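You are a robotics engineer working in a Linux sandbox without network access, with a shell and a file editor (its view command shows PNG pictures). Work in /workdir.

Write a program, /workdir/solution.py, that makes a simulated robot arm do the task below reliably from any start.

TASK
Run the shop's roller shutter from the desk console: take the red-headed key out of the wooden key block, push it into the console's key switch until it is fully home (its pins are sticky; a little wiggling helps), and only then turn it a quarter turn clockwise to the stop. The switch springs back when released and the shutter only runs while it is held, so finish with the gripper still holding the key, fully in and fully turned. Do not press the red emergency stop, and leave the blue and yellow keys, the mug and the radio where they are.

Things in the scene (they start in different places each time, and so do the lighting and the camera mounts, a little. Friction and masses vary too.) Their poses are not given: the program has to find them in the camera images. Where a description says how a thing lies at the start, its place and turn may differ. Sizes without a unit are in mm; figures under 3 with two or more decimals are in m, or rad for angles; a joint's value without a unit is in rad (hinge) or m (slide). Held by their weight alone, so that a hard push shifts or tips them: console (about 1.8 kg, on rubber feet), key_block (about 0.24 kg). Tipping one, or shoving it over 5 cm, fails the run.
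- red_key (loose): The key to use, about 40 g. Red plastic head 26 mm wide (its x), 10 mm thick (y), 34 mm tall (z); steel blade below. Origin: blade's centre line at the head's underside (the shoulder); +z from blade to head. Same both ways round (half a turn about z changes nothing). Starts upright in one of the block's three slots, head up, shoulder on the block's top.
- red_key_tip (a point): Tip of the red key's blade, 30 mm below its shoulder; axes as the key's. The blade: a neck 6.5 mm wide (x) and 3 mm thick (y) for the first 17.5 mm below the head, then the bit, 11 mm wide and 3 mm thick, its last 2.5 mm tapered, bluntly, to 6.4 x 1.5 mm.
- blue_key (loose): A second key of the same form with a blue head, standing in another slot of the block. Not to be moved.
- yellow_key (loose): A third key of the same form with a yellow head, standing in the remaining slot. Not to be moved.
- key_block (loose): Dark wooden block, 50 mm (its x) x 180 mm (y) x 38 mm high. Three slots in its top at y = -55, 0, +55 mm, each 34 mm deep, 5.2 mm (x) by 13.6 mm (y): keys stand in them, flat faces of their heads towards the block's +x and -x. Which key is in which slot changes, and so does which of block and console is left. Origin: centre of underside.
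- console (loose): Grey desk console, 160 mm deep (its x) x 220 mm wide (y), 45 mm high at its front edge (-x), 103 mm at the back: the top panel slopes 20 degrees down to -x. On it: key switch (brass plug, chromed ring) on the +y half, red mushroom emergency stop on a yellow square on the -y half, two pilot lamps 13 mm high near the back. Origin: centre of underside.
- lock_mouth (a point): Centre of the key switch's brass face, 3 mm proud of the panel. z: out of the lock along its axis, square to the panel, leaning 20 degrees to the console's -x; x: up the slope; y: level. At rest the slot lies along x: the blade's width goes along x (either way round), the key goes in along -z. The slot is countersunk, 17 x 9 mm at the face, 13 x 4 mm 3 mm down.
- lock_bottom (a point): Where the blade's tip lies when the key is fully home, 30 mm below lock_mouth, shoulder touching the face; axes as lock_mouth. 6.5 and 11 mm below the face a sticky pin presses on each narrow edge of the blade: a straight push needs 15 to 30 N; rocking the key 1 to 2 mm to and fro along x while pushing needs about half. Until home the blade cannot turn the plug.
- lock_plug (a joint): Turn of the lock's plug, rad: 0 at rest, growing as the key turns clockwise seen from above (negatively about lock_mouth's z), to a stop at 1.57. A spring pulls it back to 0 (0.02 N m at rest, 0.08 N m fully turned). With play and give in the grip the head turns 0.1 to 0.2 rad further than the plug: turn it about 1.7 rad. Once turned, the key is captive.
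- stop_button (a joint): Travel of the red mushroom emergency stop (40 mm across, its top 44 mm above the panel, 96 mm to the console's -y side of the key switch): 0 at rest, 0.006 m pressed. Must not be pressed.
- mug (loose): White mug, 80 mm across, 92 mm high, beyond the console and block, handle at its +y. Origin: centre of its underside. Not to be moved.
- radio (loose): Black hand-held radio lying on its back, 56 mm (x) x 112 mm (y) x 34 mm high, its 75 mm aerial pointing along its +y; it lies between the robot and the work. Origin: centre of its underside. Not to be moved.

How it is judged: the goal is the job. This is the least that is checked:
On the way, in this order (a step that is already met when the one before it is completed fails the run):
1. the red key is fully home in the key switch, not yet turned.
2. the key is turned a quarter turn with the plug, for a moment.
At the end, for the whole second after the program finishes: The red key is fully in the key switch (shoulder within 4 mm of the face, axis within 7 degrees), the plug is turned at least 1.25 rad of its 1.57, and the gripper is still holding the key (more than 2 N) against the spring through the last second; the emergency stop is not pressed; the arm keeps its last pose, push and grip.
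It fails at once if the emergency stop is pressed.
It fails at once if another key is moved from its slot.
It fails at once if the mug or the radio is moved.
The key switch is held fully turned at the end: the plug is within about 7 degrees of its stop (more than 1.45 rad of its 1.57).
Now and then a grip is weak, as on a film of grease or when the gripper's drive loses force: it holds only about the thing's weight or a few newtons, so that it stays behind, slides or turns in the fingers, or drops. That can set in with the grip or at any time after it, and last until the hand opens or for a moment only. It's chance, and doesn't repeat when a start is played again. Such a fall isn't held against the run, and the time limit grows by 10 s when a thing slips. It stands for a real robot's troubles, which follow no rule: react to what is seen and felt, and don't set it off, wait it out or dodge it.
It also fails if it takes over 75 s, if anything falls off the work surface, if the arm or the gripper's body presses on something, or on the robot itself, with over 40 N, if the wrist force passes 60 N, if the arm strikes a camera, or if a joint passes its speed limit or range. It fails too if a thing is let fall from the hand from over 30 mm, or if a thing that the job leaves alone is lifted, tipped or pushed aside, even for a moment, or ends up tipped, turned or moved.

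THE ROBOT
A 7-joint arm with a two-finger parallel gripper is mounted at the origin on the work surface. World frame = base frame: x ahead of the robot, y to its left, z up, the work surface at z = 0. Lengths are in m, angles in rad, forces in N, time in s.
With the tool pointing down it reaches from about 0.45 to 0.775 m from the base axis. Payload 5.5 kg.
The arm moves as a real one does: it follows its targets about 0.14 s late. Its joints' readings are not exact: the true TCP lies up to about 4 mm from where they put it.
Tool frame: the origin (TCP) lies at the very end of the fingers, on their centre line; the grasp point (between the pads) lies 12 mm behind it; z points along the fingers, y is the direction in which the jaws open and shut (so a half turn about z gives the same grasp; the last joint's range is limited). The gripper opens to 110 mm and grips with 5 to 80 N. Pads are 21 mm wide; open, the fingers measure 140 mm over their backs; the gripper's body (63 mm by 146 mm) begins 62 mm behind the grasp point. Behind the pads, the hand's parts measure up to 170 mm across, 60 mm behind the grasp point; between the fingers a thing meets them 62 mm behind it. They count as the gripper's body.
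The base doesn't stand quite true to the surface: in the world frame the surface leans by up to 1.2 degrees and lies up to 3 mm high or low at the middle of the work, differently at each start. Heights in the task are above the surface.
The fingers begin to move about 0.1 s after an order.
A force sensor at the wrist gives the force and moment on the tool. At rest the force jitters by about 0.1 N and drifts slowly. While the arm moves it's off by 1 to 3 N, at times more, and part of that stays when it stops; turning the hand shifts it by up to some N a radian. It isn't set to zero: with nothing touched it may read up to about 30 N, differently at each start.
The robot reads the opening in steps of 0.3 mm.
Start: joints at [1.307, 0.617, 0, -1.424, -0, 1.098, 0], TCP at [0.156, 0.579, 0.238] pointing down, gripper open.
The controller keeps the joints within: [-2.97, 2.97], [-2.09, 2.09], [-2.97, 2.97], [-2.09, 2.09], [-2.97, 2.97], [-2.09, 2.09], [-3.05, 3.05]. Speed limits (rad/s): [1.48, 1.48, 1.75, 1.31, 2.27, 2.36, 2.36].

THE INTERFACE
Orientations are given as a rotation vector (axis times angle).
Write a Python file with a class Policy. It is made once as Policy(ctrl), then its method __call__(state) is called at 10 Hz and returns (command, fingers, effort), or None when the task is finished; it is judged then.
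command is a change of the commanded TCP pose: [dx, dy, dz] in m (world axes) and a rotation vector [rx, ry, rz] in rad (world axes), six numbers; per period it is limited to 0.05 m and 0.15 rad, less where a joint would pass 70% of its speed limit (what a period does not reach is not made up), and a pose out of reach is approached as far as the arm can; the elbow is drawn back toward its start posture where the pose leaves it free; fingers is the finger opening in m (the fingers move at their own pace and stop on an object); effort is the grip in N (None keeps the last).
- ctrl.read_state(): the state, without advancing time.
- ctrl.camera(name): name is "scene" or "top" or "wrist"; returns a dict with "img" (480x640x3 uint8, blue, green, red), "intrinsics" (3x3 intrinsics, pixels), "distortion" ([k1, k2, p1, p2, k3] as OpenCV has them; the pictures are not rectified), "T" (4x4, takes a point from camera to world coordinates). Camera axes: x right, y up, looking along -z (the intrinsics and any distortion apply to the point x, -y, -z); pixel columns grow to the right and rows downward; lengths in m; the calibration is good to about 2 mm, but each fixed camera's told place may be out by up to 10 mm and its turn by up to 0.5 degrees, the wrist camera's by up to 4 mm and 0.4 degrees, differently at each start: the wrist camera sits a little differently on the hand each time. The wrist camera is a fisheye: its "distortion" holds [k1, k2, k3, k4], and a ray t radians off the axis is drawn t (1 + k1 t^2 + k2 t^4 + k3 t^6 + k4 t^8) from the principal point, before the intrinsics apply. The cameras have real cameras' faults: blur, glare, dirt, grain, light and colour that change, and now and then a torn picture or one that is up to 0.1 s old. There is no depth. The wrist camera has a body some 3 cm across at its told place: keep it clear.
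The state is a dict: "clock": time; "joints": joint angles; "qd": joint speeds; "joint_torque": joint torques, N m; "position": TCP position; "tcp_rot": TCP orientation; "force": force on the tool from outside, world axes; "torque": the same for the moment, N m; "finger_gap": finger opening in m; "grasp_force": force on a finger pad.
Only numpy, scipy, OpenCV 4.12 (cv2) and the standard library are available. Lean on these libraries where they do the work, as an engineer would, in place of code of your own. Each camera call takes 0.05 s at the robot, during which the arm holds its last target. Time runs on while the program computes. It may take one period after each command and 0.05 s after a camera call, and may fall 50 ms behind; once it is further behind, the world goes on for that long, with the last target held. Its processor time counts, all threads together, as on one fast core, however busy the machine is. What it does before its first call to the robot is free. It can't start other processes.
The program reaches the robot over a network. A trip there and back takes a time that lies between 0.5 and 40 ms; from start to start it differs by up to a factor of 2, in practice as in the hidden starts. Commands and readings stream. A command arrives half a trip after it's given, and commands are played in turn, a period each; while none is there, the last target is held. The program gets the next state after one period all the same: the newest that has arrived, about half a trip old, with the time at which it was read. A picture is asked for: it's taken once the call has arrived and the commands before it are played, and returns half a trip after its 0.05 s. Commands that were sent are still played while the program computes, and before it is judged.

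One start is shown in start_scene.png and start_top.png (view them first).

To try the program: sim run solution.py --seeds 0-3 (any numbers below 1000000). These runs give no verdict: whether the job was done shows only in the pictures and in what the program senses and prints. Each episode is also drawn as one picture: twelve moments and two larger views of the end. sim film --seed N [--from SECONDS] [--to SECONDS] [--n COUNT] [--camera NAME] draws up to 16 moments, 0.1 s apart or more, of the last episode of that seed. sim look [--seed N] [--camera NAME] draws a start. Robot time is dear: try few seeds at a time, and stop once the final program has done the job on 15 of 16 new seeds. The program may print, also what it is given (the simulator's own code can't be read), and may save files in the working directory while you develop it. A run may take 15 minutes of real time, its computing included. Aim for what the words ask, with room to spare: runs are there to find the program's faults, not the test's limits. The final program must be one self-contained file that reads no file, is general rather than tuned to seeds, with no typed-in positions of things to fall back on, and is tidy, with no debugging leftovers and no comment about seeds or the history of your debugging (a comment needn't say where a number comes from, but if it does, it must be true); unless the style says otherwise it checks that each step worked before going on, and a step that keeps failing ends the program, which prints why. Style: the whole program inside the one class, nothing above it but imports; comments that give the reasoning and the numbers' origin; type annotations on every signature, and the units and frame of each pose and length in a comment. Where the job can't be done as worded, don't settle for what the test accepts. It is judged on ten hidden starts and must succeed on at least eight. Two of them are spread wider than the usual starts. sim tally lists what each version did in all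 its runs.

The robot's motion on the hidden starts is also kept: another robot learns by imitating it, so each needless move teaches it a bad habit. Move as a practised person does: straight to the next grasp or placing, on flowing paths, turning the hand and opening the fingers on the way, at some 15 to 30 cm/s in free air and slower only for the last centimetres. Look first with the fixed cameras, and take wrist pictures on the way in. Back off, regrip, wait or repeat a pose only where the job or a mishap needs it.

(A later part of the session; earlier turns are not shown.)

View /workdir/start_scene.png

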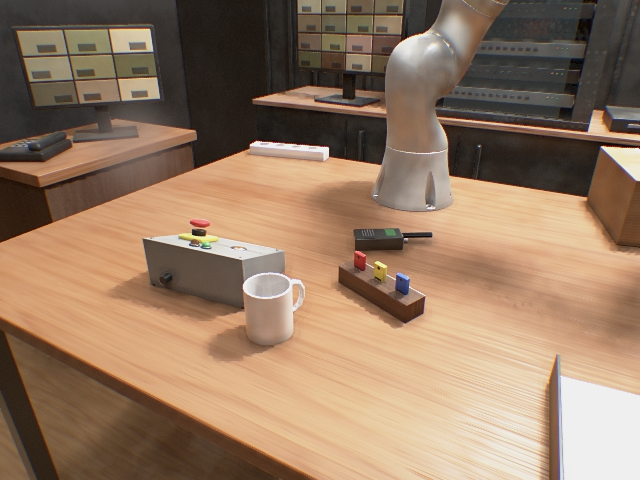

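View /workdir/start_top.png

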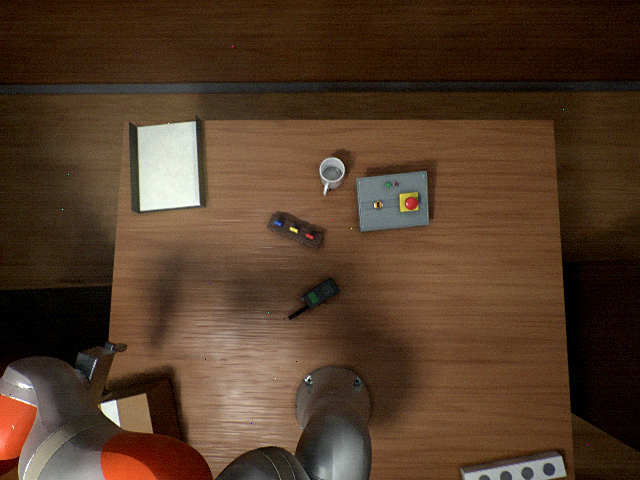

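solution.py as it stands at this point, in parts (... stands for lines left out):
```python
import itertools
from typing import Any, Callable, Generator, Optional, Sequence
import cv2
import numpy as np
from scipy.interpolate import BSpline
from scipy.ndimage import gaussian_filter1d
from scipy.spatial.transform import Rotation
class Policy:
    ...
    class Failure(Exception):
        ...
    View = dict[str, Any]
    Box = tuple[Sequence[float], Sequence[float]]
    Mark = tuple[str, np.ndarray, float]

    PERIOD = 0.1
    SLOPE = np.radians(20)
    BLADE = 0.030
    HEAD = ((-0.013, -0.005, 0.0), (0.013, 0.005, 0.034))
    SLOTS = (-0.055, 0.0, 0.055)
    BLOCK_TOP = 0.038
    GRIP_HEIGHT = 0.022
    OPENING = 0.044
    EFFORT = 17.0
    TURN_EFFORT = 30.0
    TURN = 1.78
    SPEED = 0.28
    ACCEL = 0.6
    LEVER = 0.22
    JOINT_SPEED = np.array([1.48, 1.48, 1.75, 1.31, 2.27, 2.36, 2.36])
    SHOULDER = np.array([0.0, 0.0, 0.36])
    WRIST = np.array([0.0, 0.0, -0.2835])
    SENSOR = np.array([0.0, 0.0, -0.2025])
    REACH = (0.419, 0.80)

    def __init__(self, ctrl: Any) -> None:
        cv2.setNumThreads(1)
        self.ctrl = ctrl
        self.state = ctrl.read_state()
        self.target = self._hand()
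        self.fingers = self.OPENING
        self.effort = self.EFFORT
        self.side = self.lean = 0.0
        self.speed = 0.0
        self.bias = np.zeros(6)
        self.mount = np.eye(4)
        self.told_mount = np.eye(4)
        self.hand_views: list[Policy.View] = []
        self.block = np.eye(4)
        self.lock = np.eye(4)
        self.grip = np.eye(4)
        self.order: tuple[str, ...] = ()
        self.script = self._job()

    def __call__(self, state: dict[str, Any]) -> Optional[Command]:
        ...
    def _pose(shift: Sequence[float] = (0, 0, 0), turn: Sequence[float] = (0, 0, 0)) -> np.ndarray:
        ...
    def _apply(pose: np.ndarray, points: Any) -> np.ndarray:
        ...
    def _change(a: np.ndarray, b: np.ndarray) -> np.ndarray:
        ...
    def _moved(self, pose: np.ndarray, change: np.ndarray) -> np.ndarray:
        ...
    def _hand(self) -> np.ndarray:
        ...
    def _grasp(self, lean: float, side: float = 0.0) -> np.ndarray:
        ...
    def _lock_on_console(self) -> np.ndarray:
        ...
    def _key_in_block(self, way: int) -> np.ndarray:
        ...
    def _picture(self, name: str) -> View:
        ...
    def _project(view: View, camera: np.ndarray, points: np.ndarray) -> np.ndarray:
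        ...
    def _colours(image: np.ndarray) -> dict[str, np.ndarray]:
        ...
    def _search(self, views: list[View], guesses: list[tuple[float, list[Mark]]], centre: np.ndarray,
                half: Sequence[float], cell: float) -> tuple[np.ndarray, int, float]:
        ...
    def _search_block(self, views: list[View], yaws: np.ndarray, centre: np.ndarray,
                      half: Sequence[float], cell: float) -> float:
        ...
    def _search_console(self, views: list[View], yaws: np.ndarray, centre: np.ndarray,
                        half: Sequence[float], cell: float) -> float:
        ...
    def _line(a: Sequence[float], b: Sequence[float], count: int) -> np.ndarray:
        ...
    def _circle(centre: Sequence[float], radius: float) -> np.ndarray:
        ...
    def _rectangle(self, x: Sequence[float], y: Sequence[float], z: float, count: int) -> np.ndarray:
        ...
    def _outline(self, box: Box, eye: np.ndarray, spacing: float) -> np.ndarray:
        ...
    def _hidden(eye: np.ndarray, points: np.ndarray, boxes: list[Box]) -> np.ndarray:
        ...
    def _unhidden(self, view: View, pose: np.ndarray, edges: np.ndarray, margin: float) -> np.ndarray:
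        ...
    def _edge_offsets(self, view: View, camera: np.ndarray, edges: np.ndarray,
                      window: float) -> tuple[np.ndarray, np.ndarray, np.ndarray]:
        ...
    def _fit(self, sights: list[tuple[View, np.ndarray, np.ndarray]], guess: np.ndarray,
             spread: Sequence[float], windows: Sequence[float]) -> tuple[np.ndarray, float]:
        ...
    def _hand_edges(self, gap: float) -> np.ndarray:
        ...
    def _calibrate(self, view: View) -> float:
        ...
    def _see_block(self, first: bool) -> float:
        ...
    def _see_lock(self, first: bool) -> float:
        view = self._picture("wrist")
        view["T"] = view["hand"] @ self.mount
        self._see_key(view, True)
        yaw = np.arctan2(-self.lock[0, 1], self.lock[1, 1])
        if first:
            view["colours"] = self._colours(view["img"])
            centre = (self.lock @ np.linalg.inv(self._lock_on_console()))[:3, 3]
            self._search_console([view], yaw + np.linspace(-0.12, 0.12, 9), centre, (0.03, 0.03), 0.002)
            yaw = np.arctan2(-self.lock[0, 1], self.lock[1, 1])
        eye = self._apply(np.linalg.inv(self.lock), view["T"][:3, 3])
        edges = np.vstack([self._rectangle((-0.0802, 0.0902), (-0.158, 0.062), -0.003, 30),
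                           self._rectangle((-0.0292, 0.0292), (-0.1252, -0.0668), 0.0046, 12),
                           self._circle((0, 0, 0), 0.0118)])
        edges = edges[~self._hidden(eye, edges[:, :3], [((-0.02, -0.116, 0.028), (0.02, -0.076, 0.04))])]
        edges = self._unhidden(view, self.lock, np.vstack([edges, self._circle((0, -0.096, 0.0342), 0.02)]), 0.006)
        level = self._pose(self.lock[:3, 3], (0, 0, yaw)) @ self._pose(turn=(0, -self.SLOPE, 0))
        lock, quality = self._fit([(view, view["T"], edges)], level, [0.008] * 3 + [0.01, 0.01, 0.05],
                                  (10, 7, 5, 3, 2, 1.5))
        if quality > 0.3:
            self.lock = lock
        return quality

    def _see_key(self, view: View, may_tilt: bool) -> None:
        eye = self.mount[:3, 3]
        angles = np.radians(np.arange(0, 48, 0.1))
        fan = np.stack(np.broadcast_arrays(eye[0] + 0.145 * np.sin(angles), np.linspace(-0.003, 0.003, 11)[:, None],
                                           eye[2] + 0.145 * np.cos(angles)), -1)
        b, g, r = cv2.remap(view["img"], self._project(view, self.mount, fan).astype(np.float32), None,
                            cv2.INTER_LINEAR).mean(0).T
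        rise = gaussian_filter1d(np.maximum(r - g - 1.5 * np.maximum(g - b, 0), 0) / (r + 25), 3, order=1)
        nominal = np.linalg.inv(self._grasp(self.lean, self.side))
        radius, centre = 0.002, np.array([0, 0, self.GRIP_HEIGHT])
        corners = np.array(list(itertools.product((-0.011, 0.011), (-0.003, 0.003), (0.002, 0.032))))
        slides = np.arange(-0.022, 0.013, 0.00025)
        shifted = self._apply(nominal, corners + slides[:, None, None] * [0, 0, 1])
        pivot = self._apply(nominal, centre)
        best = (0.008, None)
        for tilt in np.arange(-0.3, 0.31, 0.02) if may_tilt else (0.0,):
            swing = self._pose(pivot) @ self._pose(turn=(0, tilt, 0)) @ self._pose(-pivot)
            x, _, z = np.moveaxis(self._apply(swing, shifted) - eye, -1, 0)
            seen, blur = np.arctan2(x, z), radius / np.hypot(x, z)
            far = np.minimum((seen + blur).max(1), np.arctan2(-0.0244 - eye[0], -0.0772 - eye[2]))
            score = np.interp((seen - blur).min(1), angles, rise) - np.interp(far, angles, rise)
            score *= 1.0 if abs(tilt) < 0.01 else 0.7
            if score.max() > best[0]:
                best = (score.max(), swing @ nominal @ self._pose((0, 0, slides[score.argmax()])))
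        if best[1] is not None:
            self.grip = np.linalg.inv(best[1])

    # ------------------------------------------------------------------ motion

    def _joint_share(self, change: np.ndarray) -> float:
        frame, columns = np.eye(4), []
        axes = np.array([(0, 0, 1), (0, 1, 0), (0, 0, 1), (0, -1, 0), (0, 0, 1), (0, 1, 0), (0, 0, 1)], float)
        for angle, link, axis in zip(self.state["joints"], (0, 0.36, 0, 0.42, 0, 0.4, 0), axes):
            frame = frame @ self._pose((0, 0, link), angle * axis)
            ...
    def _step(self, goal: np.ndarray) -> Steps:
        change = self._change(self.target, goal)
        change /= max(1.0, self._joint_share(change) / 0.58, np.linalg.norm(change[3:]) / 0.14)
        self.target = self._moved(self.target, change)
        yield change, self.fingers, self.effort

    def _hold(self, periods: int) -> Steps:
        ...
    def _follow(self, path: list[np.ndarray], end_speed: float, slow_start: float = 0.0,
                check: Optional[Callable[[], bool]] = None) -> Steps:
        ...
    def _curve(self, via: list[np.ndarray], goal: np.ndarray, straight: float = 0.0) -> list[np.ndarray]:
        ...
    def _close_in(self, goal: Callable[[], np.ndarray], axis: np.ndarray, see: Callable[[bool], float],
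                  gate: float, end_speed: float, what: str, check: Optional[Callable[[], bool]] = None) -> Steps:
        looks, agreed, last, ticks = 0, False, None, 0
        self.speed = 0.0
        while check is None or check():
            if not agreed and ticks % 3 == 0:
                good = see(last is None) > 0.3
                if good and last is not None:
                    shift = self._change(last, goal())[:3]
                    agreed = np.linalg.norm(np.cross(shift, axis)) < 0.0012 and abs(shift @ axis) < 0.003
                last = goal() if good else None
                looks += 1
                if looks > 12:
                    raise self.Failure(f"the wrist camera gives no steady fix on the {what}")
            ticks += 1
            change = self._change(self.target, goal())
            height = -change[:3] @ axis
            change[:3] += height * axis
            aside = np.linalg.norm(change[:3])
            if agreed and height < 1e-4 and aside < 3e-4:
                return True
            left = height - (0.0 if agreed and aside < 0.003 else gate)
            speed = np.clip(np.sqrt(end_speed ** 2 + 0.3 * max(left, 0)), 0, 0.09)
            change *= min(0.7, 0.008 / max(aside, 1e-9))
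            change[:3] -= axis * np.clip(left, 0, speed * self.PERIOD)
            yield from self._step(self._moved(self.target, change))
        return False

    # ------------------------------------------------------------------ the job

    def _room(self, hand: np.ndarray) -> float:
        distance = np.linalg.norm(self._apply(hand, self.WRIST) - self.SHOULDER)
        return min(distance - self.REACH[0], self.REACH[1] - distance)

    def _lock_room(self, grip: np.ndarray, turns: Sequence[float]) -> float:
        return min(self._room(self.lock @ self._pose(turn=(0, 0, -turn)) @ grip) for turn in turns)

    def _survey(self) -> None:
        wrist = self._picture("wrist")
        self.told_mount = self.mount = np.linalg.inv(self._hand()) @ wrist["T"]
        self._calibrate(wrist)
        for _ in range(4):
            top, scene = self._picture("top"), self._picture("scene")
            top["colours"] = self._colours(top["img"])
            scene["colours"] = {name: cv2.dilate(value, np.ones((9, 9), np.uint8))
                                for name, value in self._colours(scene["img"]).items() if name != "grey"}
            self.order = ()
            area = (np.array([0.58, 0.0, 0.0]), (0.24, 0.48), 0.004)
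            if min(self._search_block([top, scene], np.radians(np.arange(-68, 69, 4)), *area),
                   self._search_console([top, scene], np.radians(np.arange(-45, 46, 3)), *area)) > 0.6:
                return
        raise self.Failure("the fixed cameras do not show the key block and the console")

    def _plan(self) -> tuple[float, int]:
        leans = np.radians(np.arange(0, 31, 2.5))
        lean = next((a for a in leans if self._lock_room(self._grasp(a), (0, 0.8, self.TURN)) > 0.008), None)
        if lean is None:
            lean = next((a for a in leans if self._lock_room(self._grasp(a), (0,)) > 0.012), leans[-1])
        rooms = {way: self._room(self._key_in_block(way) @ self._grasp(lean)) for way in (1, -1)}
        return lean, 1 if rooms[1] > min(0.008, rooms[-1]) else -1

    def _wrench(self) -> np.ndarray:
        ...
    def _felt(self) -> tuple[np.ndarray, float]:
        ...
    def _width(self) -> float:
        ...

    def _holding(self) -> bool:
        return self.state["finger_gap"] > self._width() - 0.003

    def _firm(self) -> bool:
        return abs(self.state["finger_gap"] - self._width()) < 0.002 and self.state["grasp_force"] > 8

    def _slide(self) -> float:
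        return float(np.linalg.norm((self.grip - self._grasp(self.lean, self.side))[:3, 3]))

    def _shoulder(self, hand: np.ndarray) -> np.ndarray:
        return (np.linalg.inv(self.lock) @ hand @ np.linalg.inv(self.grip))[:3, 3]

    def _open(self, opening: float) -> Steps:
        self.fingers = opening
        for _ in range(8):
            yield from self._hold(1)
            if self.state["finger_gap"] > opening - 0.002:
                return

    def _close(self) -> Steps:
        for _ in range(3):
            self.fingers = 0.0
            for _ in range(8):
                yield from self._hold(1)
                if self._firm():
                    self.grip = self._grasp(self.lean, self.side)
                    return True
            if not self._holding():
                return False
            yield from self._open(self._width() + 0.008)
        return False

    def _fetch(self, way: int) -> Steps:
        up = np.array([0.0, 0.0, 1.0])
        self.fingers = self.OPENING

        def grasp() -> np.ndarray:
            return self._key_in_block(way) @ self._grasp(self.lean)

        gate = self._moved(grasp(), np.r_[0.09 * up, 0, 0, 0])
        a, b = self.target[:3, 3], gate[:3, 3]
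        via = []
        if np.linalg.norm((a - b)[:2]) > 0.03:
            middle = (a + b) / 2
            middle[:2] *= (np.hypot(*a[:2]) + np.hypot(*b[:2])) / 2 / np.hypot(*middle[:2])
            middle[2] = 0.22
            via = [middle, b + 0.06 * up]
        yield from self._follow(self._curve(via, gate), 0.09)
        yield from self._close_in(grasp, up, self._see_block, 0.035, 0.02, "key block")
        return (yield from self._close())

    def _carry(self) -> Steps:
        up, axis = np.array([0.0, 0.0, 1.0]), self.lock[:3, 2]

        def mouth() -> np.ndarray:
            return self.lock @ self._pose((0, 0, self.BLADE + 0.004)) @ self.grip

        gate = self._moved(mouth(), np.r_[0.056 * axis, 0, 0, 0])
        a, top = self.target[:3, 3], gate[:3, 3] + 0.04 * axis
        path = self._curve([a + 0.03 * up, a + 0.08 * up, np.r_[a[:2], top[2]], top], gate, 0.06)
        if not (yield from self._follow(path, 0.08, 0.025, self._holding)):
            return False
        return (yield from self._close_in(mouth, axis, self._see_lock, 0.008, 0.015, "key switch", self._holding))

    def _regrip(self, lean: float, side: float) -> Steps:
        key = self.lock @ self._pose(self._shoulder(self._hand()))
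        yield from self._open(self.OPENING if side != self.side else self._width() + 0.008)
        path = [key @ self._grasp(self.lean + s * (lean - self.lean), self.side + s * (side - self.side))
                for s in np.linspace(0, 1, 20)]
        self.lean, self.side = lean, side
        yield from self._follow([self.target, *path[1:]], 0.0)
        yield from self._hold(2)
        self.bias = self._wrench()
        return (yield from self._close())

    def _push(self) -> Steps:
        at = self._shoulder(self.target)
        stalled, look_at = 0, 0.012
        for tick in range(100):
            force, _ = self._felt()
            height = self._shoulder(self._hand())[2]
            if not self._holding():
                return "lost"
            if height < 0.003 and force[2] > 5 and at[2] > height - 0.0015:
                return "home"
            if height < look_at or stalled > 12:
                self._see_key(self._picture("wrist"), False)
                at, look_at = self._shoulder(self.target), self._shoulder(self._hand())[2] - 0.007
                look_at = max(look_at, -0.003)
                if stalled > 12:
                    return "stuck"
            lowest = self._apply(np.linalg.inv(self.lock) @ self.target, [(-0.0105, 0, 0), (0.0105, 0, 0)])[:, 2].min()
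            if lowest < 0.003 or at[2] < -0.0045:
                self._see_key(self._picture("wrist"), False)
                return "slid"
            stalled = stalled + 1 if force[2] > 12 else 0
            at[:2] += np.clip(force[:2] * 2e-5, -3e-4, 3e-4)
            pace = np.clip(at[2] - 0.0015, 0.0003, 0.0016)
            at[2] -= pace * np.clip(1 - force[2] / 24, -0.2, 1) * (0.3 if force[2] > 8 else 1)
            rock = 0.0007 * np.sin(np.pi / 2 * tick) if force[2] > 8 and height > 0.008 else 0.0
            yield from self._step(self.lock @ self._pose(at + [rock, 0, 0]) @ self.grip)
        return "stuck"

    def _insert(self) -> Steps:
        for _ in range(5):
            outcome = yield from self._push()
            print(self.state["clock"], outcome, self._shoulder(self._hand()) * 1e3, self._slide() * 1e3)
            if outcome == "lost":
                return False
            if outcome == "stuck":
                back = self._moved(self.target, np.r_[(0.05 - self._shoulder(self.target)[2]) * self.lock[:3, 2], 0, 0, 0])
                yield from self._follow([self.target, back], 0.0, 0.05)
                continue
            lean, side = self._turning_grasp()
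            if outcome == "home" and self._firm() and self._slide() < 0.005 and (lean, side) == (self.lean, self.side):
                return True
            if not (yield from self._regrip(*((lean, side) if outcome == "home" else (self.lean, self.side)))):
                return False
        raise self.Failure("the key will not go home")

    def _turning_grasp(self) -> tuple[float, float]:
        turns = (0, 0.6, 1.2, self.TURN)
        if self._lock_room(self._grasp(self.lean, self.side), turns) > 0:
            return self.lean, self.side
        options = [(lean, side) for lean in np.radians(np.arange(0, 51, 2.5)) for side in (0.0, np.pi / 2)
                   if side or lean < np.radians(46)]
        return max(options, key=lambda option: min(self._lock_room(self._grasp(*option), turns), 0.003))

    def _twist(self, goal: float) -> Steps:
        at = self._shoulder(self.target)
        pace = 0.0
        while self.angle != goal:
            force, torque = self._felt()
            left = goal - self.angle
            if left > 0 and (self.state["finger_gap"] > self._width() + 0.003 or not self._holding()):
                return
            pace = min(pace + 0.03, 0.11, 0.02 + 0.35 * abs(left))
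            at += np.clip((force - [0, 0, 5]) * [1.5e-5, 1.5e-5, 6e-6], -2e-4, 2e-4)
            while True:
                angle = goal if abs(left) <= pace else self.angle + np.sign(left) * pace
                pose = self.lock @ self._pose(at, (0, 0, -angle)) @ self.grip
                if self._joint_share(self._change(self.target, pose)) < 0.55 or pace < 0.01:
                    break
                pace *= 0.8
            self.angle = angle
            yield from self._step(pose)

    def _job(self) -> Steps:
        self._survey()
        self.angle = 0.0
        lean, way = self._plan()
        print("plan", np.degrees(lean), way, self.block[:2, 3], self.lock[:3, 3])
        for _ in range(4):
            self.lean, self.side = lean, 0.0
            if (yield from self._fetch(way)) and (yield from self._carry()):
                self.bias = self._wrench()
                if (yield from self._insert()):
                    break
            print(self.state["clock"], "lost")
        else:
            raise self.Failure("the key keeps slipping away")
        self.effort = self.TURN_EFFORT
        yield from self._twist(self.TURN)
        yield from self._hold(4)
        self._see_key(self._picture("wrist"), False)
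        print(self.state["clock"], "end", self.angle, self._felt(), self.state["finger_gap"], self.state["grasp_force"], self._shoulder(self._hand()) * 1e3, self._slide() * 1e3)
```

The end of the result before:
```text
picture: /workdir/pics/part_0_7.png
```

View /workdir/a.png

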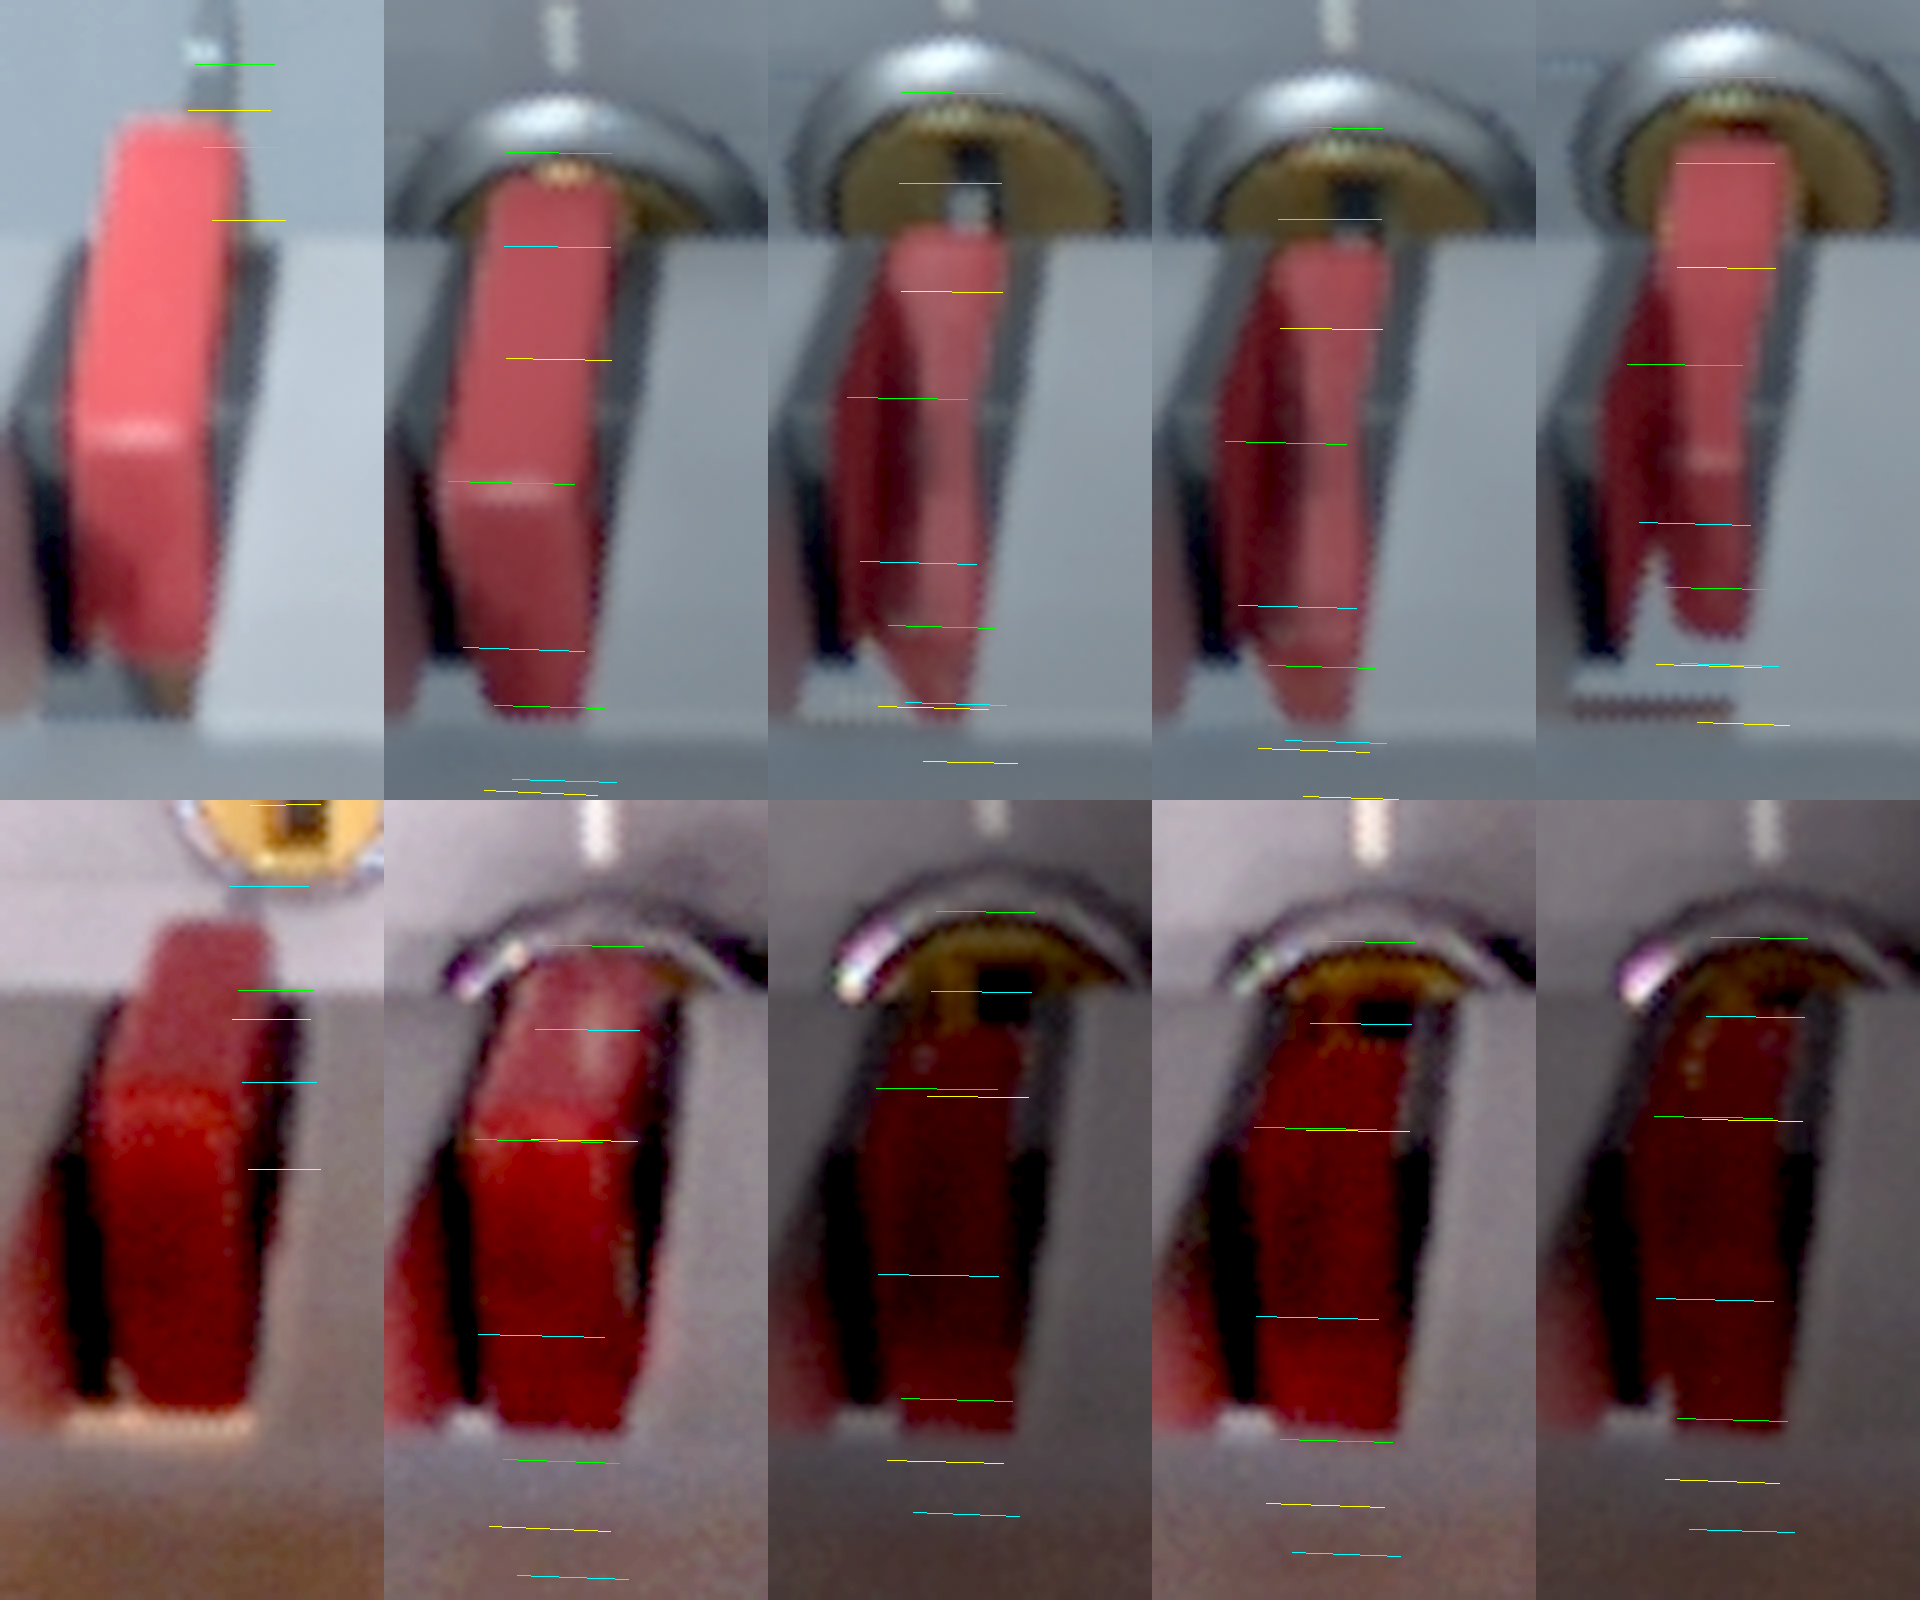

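```bash
cd /workdir; python3 - <<'E'
s=open('solution.py').read()
def sub(a,b):
    global s
    assert a in s,a
    s=s.replace(a,b)
def between(a,b,new):
    global s
    i=s.index(a);j=s.index(b,i) if b else len(s)
    s=s[:i]+new+s[j:]
sub("GRIP_HEIGHT = 0.022","GRIP_HEIGHT = 0.026");sub("TURN_EFFORT = 30.0","TURN_EFFORT = 35.0");sub("REACH = (0.419, 0.80)","REACH = (0.417, 0.805)")
sub("self.side = self.lean = 0.0","self.side = self.angle = 0.0")
between("    def _see_key(","    # ------------------------------------------------------------------ motion",'''    def _match_key(self, view: View, keys: np.ndarray, odds: Any = 1.0) -> bool:
        eye = self.mount[:3, 3]
        angles = np.radians(np.arange(0, 48, 0.1))
        fan = np.stack(np.broadcast_arrays(eye[0] + 0.145 * np.sin(angles), np.linspace(-0.002, 0.003, 9)[:, None],
                                           eye[2] + 0.145 * np.cos(angles)), -1)
        b, g, r = cv2.remap(view["img"], self._project(view, self.mount, fan).astype(np.float32), None,
                            cv2.INTER_LINEAR).mean(0).T
        rise = gaussian_filter1d(np.maximum(r - g - 1.5 * np.maximum(g - b, 0), 0) / (r + 25), 3, order=1)
        corners = np.array(list(itertools.product((-0.011, 0.011), (-0.003, 0.003), (0.002, 0.032), (1,))))
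        x, _, z = np.moveaxis((keys @ corners.T)[:, :3] - eye[:, None], 1, 0)
        seen, rounding = np.arctan2(x, z), 0.002 / np.hypot(x, z)
        far = np.minimum((seen + rounding).max(1), np.arctan2(-0.0244 - eye[0], -0.0772 - eye[2]))
        score = odds * (np.interp((seen - rounding).min(1), angles, rise) - np.interp(far, angles, rise))
        if score.max() < 0.008:
            return False
        self.grip = np.linalg.inv(keys[score.argmax()])
        return True

    def _see_slide(self, view: View, tilts: Sequence[float] = (0.0,)) -> bool:
        slides = np.tile(np.eye(4), (161, 1, 1))
        slides[:, 2, 3] = np.linspace(-0.02, 0.02, 161)
        pads = self._pose((0, 0, -0.012))
        swings = np.array([pads @ self._pose(turn=(0, tilt, 0)) @ np.linalg.inv(pads) for tilt in tilts])
        keys = (swings @ np.linalg.inv(self.grip))[:, None] @ slides
        odds = np.outer(np.where(np.abs(tilts) < 0.01, 1.0, 0.7), 1 - 10 * np.abs(slides[:, 2, 3]))
        return self._match_key(view, keys.reshape(-1, 4, 4), odds.ravel())

    def _see_lean(self, height: float) -> bool:
        view = self._picture("wrist")
        back = np.linalg.inv(view["hand"]) @ self.lock
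        keys = [back @ self._pose((0, 0, max(height, 0.016 * abs(lean)) - self.BIT), (0, -lean, 0))
                @ self._pose((0, 0, self.BIT)) for lean in np.arange(-0.04, 0.42, 0.01)]
        return self._match_key(view, np.array(keys))

''')
sub("self._see_key(view, True)","self._see_slide(view, np.arange(-0.3, 0.31, 0.03))")
sub("    HEAD = ((-0.013, -0.005, 0.0), (0.013, 0.005, 0.034))\n","    BIT = 0.0225\n")
sub("""        change = self._change(self.target, goal)
        change /= max""","""        wrist = self._apply(goal, self.WRIST) - self.SHOULDER
        radius = np.hypot(*wrist[:2])
        allowed = np.clip(radius, *np.sqrt(np.maximum(np.square(self.REACH) - wrist[2] ** 2, 0)))
        change = self._change(self.target, goal)
        change[:2] += wrist[:2] * (allowed / radius - 1)
        change /= max""")
sub("""            if agreed and height < 1e-4 and aside < 3e-4:
                return True
""","""            if agreed and height < 1e-4 and aside < 3e-4:
                astray = self._change(self._hand(), self.target)
                if np.linalg.norm(np.cross(astray[:3], axis)) < 0.0015 and np.linalg.norm(astray[3:]) < 0.02:
                    return True
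                yield from self._hold(4)
                self.target = self._hand()
                continue
""")
sub("""                if looks > 12:
                    raise self.Failure(f"the wrist camera gives no steady fix on the {what}")
""","""            if ticks > 50:
                raise self.Failure(f"no steady fix on the {what}, or it is out of reach")
""")
sub("looks, agreed, last, ticks = 0, False, None, 0","agreed, last, ticks = False, None, 0");sub("                looks += 1\n","")
between("    def _lock_room(","    def _survey",'''    def _lock_room(self, grip: np.ndarray, stops: Sequence[tuple[float, float]]) -> float:
        return min(self._room(self.lock @ self._pose((0, 0, height), (0, 0, -turn)) @ grip) for height, turn in stops)

''')
sub("    SENSOR =","    INSERTING = ((0.045, 0.0), (0.0, 0.0))\n    TURNING = ((0.0, 0.0), (0.0, 0.6), (0.0, 1.2), (0.0, TURN))\n    SENSOR =")
sub("(0, 0.8, self.TURN)) > 0.008","self.INSERTING + self.TURNING) > 0.01");sub("(0,)) > 0.012","self.INSERTING) > 0.012")
between("    def _slide(","    def _shoulder","")
between("    def _close(self)",None,'''    def _close(self) -> Steps:
        for _ in range(3):
            self.fingers = 0.0
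            for _ in range(8):
                yield from self._hold(1)
                if self._firm():
                    return True
            if not self._holding():
                return False
            yield from self._open(self._width() + 0.008)
        return False

    def _fetch(self, lean: float, way: int) -> Steps:
        up = np.array([0.0, 0.0, 1.0])
        self.fingers, self.effort, self.side, self.grip = self.OPENING, self.EFFORT, 0.0, self._grasp(lean)

        def grasp() -> np.ndarray:
            return self._key_in_block(way) @ self.grip

        gate = self._moved(grasp(), np.r_[0.09 * up, 0, 0, 0])
        a, b = self.target[:3, 3], gate[:3, 3]
        via = []
        if np.linalg.norm((a - b)[:2]) > 0.03:
            middle = (a + b) / 2
            middle[:2] *= (np.hypot(*a[:2]) + np.hypot(*b[:2])) / 2 / np.hypot(*middle[:2])
            middle[2] = 0.22
            via = [middle, b + 0.06 * up]
        yield from self._follow(self._curve(via, gate), 0.09)
        yield from self._close_in(grasp, up, self._see_block, 0.03, 0.02, "key block")
        return (yield from self._close())

    def _mouth(self) -> np.ndarray:
        return self.lock @ self._pose((0, 0, self.BLADE + 0.004)) @ self.grip

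    def _carry(self) -> Steps:
        up, axis = np.array([0.0, 0.0, 1.0]), self.lock[:3, 2]
        gate = self._moved(self._mouth(), np.r_[0.056 * axis, 0, 0, 0])
        a, top = self.target[:3, 3], gate[:3, 3] + 0.04 * axis
        path = self._curve([a + 0.03 * up, a + 0.08 * up, np.r_[a[:2], top[2]], top], gate, 0.06)
        return (yield from self._follow(path, 0.08, 0.025, self._holding))

    def _regrip(self, lean: float, side: float) -> Steps:
        height = max(self._shoulder(self._hand())[2], 0.0)
        self.effort = self.EFFORT
        if height > 0.012:
            self.fingers = self._width() + 0.006
            yield from self._hold(1)
        else:
            key = self.lock @ self._pose((0, 0, height))
            yield from self._open(0.07 if side or self.side else 0.018)
            old = np.array([self._lean(), self.side])
            offset = self._change(key @ self._grasp(*old), self.target)
            path = [self._moved(key @ self._grasp(*(old + s * ([lean, side] - old))), (1 - s) * offset)
                    for s in np.linspace(0, 1, 20)]
            self.side, self.grip = side, self._grasp(lean, side)
            yield from self._follow(path, 0.0)
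            yield from self._hold(2)
            self.bias = self._wrench()
        if not (yield from self._close()):
            return False
        if not self.side and self._see_lean(height):
            leaning = np.linalg.inv(self.lock) @ self.target @ np.linalg.inv(self.grip)
            height = self._apply(leaning, (0, 0, -self.BIT))[2] + self.BIT
            upright = self.lock @ self._pose((0, 0, height + 0.001)) @ self.grip
            yield from self._follow([self.target, upright], 0.0, 1.0)
            yield from self._hold(1)
        return True

    def _lean(self) -> float:
        back = -self.grip[:3, 2]
        return float(np.arctan2(back[0] * np.cos(self.side) + back[1] * np.sin(self.side), back[2]))

    def _push(self) -> Steps:
        at = self._shoulder(self.target)
        stalled, look_at = 0, min(0.014, at[2] - 0.005)
        for tick in range(120):
            force, _ = self._felt()
            height = self._shoulder(self._hand())[2]
            if not self._holding():
                return "lost"
            if height < 0.0035 and force[2] > 5 and at[2] > height - 0.0015:
                return "home"
            if stalled > 20:
                break
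            fingertips = self._apply(np.linalg.inv(self.lock) @ self.target, [(-0.0105, 0, 0), (0.0105, 0, 0)])
            spent = fingertips[:, 2].min() < 0.002 or at[2] < -0.0045
            if height < look_at or spent:
                yield from self._hold(2 if spent else 0)
                self._see_slide(self._picture("wrist"))
                at, height = self._shoulder(self.target), self._shoulder(self._hand())[2]
                if spent:
                    return "home" if height < 0.0015 else "slid"
                if height > 0.012 and self._apply(self.grip, (0, 0, -0.012))[2] < self.GRIP_HEIGHT - 0.012:
                    return "slid"
                look_at = height - 0.007 if height > 0.008 else -np.inf
            stalled = stalled + 1 if force[2] > 12 else 0
            at[:2] += np.clip(force[:2] * 2e-5, -3e-4, 3e-4)
            pace = np.clip(at[2] - 0.001, 0.00035, 0.0016)
            at[2] -= pace * np.clip(1 - force[2] / 26, -0.2, 1) * (0.3 if force[2] > 8 else 1)
            rock = 0.001 * np.sin(np.pi / 2 * tick) if force[2] > 8 and 0.008 < height < 0.026 else 0.0
            yield from self._step(self.lock @ self._pose(at + [rock, 0, 0]) @ self.grip)
        return "stuck"

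    def _turning_grasp(self) -> tuple[float, float]:
        options = [(lean, side) for lean in np.radians(np.arange(0, 51, 2.5)) for side in (0.0, np.pi / 2)
                   if side or lean < np.radians(46)]
        return max(options, key=lambda option: min(self._lock_room(self._grasp(*option), self.TURNING), 0.005))

    def _twist(self, goal: float, torques: list[float]) -> Steps:
        at = self._shoulder(self.target)
        pace = 0.0
        while self.angle != goal:
            force, torque = self._felt()
            left = goal - self.angle
            if left > 0 and (not self._firm() or (torque > 0.6 and self.angle < 1.2)):
                return False
            torques.append(torque)
            pace = min(pace + 0.03, 0.11, 0.02 + 0.35 * abs(left))
            at += np.clip((force - [0, 0, 4]) * [1.5e-5, 1.5e-5, 6e-6], -2e-4, 2e-4)
            while True:
                angle = goal if abs(left) <= pace else self.angle + np.sign(left) * pace
                pose = self.lock @ self._pose(at, (0, 0, -angle)) @ self.grip
                if self._joint_share(self._change(self.target, pose)) < 0.55 or pace < 0.01:
                    break
                pace *= 0.8
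            self.angle = angle
            yield from self._step(pose)
        return True

    def _turn(self) -> Steps:
        self.effort = self.TURN_EFFORT
        torques: list[float] = []
        for extra in (0.0, 0.06, 0.12):
            if not (yield from self._twist(self.TURN + extra, torques)):
                break
            held = []
            for _ in range(4):
                yield from self._hold(1)
                held.append(self._felt()[1])
            print(self.state["clock"], "turned", self.angle, np.array(torques[-7:]), np.array(held), self.state["finger_gap"], self.state["grasp_force"], self._shoulder(self._hand()) * 1e3)
            if self._firm() and np.mean(held[1:]) > min(torques[-6:]) + 0.035:
                return True
        yield from self._twist(0.0, [])
        yield from self._hold(2)
        return False

    def _work_lock(self) -> Steps:
        outcome = "outside"
        for _ in range(8):
            if outcome == "stuck":
                back = (0.07 - self._shoulder(self.target)[2]) * self.lock[:3, 2]
                yield from self._follow([self.target, self._moved(self.target, np.r_[back, 0, 0, 0])], 0.0, 0.05)
                yield from self._hold(2)
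            if outcome in ("outside", "stuck"):
                if not (yield from self._close_in(self._mouth, self.lock[:3, 2], self._see_lock, 0.008, 0.015,
                                                  "key switch", self._holding)):
                    return False
                self.bias = self._wrench()
            outcome = yield from self._push()
            print(self.state["clock"], outcome, self._shoulder(self._hand()) * 1e3, self._apply(self.grip, (0, 0, -0.012)) * 1e3, np.degrees(self._lean()), self._felt()[0])
            if outcome == "lost":
                return False
            if outcome == "stuck" and self._shoulder(self._hand())[2] > 0.008:
                continue
            grasp = (self._lean(), self.side)
            if outcome == "home":
                if self._lock_room(self.grip, self.TURNING) > 0 and self._firm() and (yield from self._turn()):
                    return True
                grasp = self._turning_grasp()
            if not (yield from self._regrip(*grasp)):
                return False
            outcome = "inside"
        raise self.Failure("the key will not go home and turn to the stop")

    def _job(self) -> Steps:
        self._survey()
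        lean, way = self._plan()
        print("plan", np.degrees(lean), way, self.block[:2, 3], self.lock[:3, 3])
        for _ in range(4):
            if (yield from self._fetch(lean, way)) and (yield from self._carry()) and (yield from self._work_lock()):
                print("done")
                return
            print(self.state["clock"], "lost")
        raise self.Failure("the key keeps slipping away")
''')
open('solution.py','w').write(s)
E
./go 7-14
```

```text
seed 7: ran (17.32 s, 0.07 s of it while the program computed)
  peaks (forces smoothed over 0.04 s; joint_speed as a share of its limit): {'wrist_N': 22.64, 'joint_speed': 0.56}
  printed:
    id 37201
    plan 20.0 1 [0.612 0.128] [ 0.458 -0.012  0.075]
    10.8917 home [-0.342 -0.073 -0.396] [ 0.   0.  26.5] 20.00000000000004 [-0.14  -0.894  5.819]
    13.5917 home [ 0.02  -0.078 -0.313] [ 0.  0. 26.] 32.49999999999999 [-0.693  2.469 12.757]
    15.9917 turned 1.78 [0.407 0.402 0.44  0.572 0.45  0.531 0.584] [0.61  0.646 0.652 0.66 ] 0.025647 35.00110387802124 [ 0.534 -0.084 -0.146]
    done
seed 8: ran (18.92 s, 0.07 s of it while the program computed)
  peaks (forces smoothed over 0.04 s; joint_speed as a share of its limit): {'wrist_N': 20.07, 'joint_speed': 0.58}
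  printed:
    id 41026
    plan 10.0 1 [ 0.46 -0.24] [0.447 0.223 0.075]
    12.5833 home [ 0.123  0.133 -0.102] [ 0.   0.  25.5] 10.000000000000032 [ 0.241 -0.197  7.548]
    15.1833 home [ 0.014  0.025 -0.13 ] [ 0.  0. 26.] 10.0 [-0.44   0.082  5.614]
    17.5833 turned 1.78 [0.263 0.216 0.257 0.289 0.319 0.297 0.332] [0.402 0.428 0.425 0.427] 0.025647 35.00016152858734 [-0.113  0.024 -0.181]
    done
seed 9: ran (17.41 s, 0.08 s of it while the program computed)
  peaks (forces smoothed over 0.04 s; joint_speed as a share of its limit): {'wrist_N': 19.7, 'joint_speed': 0.55}
  printed:
    id 43549
    plan 20.0 1 [0.66  0.092] [0.455 0.019 0.075]
    11.2 home [-0.197 -0.172 -0.835] [ 0.  0. 26.] 20.00000000000004 [ 0.648 -0.212 12.451]
    13.6833 home [-0.083 -0.038  0.726] [ 6.523 -0.002 23.251] 53.018272724088575 [ 2.248 -0.006 10.698]
    16.0833 turned 1.78 [0.601 0.41  0.506 0.538 0.27  0.329 0.394] [0.501 0.594 0.614 0.584] 0.009888 34.99090075492859 [-0.395 -0.346  0.139]
    done
seed 10: ran (16.86 s, 0.07 s of it while the program computed)
  peaks (forces smoothed over 0.04 s; joint_speed as a share of its limit): {'wrist_N': 23.0, 'joint_speed': 0.65}
  printed:
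    id 41511
    plan 0.0 1 [ 0.472 -0.3  ] [0.528 0.172 0.075]
    13.125 home [ 0.381  0.032 -0.655] [-0.    0.   25.25] 3.180554681463517e-14 [-0.286 -0.764 12.573]
    15.525 turned 1.78 [0.446 0.441 0.424 0.396 0.354 0.313 0.286] [0.344 0.337 0.345 0.353] 0.009888 35.00463902950287 [ 0.602  0.308 -0.394]
    done
seed 11: stopped at 6.32 s: the force at the wrist passed 60 N (6.32 s, 0.06 s of it while the program computed)
  peaks (forces smoothed over 0.04 s; joint_speed as a share of its limit): {'wrist_N': 67.75, 'joint_speed': 0.37}
  printed:
    id 40116
    plan 0.0 1 [ 0.48  -0.224] [0.463 0.316 0.075]
seed 12: ran (14.68 s, 0.06 s of it while the program computed)
  peaks (forces smoothed over 0.04 s; joint_speed as a share of its limit): {'wrist_N': 17.03, 'joint_speed': 0.41}
  printed:
    id 39187
    plan 0.0 1 [0.456 0.276] [ 0.622 -0.244  0.075]
    10.9583 home [-0.088 -0.274 -1.482] [-0.    0.   27.25] 3.180554681463517e-14 [-1.725 -0.051  8.383]
    13.3583 turned 1.78 [-0.337 -0.336 -0.331 -0.318 -0.299 -0.277 -0.257] [-0.133 -0.137 -0.142 -0.139] 0.009888 34.99589502811432 [ 0.044 -0.738 -1.27 ]
    done
seed 13: ran (15.56 s)
  peaks (forces smoothed over 0.04 s; joint_speed as a share of its limit): {'wrist_N': 23.04, 'joint_speed': 0.36}
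  printed:
    id 44017
    plan 20.0 1 [0.604 0.104] [ 0.466 -0.188  0.075]
    11.2167 home [-0.421 -0.173 -1.05 ] [ 0.  0. 25.] 20.00000000000004 [ 0.624  0.089 12.109]
    13.6167 turned 1.78 [-0.245 -0.349 -0.417 -0.458 -0.57  -0.64  -0.66 ] [-0.663 -0.67  -0.652 -0.658] 0.009888 34.998151659965515 [-0.59  -0.689 -1.184]
    14.2167 turned 1.84 [-0.417 -0.458 -0.57  -0.64  -0.66  -0.658 -0.63 ] [-0.627 -0.605 -0.599 -0.599] 0.009888 34.9992710351944 [-0.512 -0.774 -1.239]
    done
seed 14: ran (31.3 s, 0.05 s of it while the program computed)
  peaks (forces smoothed over 0.04 s; joint_speed as a share of its limit): {'wrist_N': 35.85, 'joint_speed': 0.51}
  printed:
    id 41902
    plan 22.5 1 [0.68  0.132] [ 0.444 -0.05   0.075]
    15.8333 home [-2.041  0.309 -4.682] [ 0.    0.   38.75] 22.50000000000003 [-1.368 -0.105  7.328]
    17.6333 lost
    22.3083 lost
    26.2833 lost
    29.9583 lost
    Stopped: the key keeps slipping away
8 run
```

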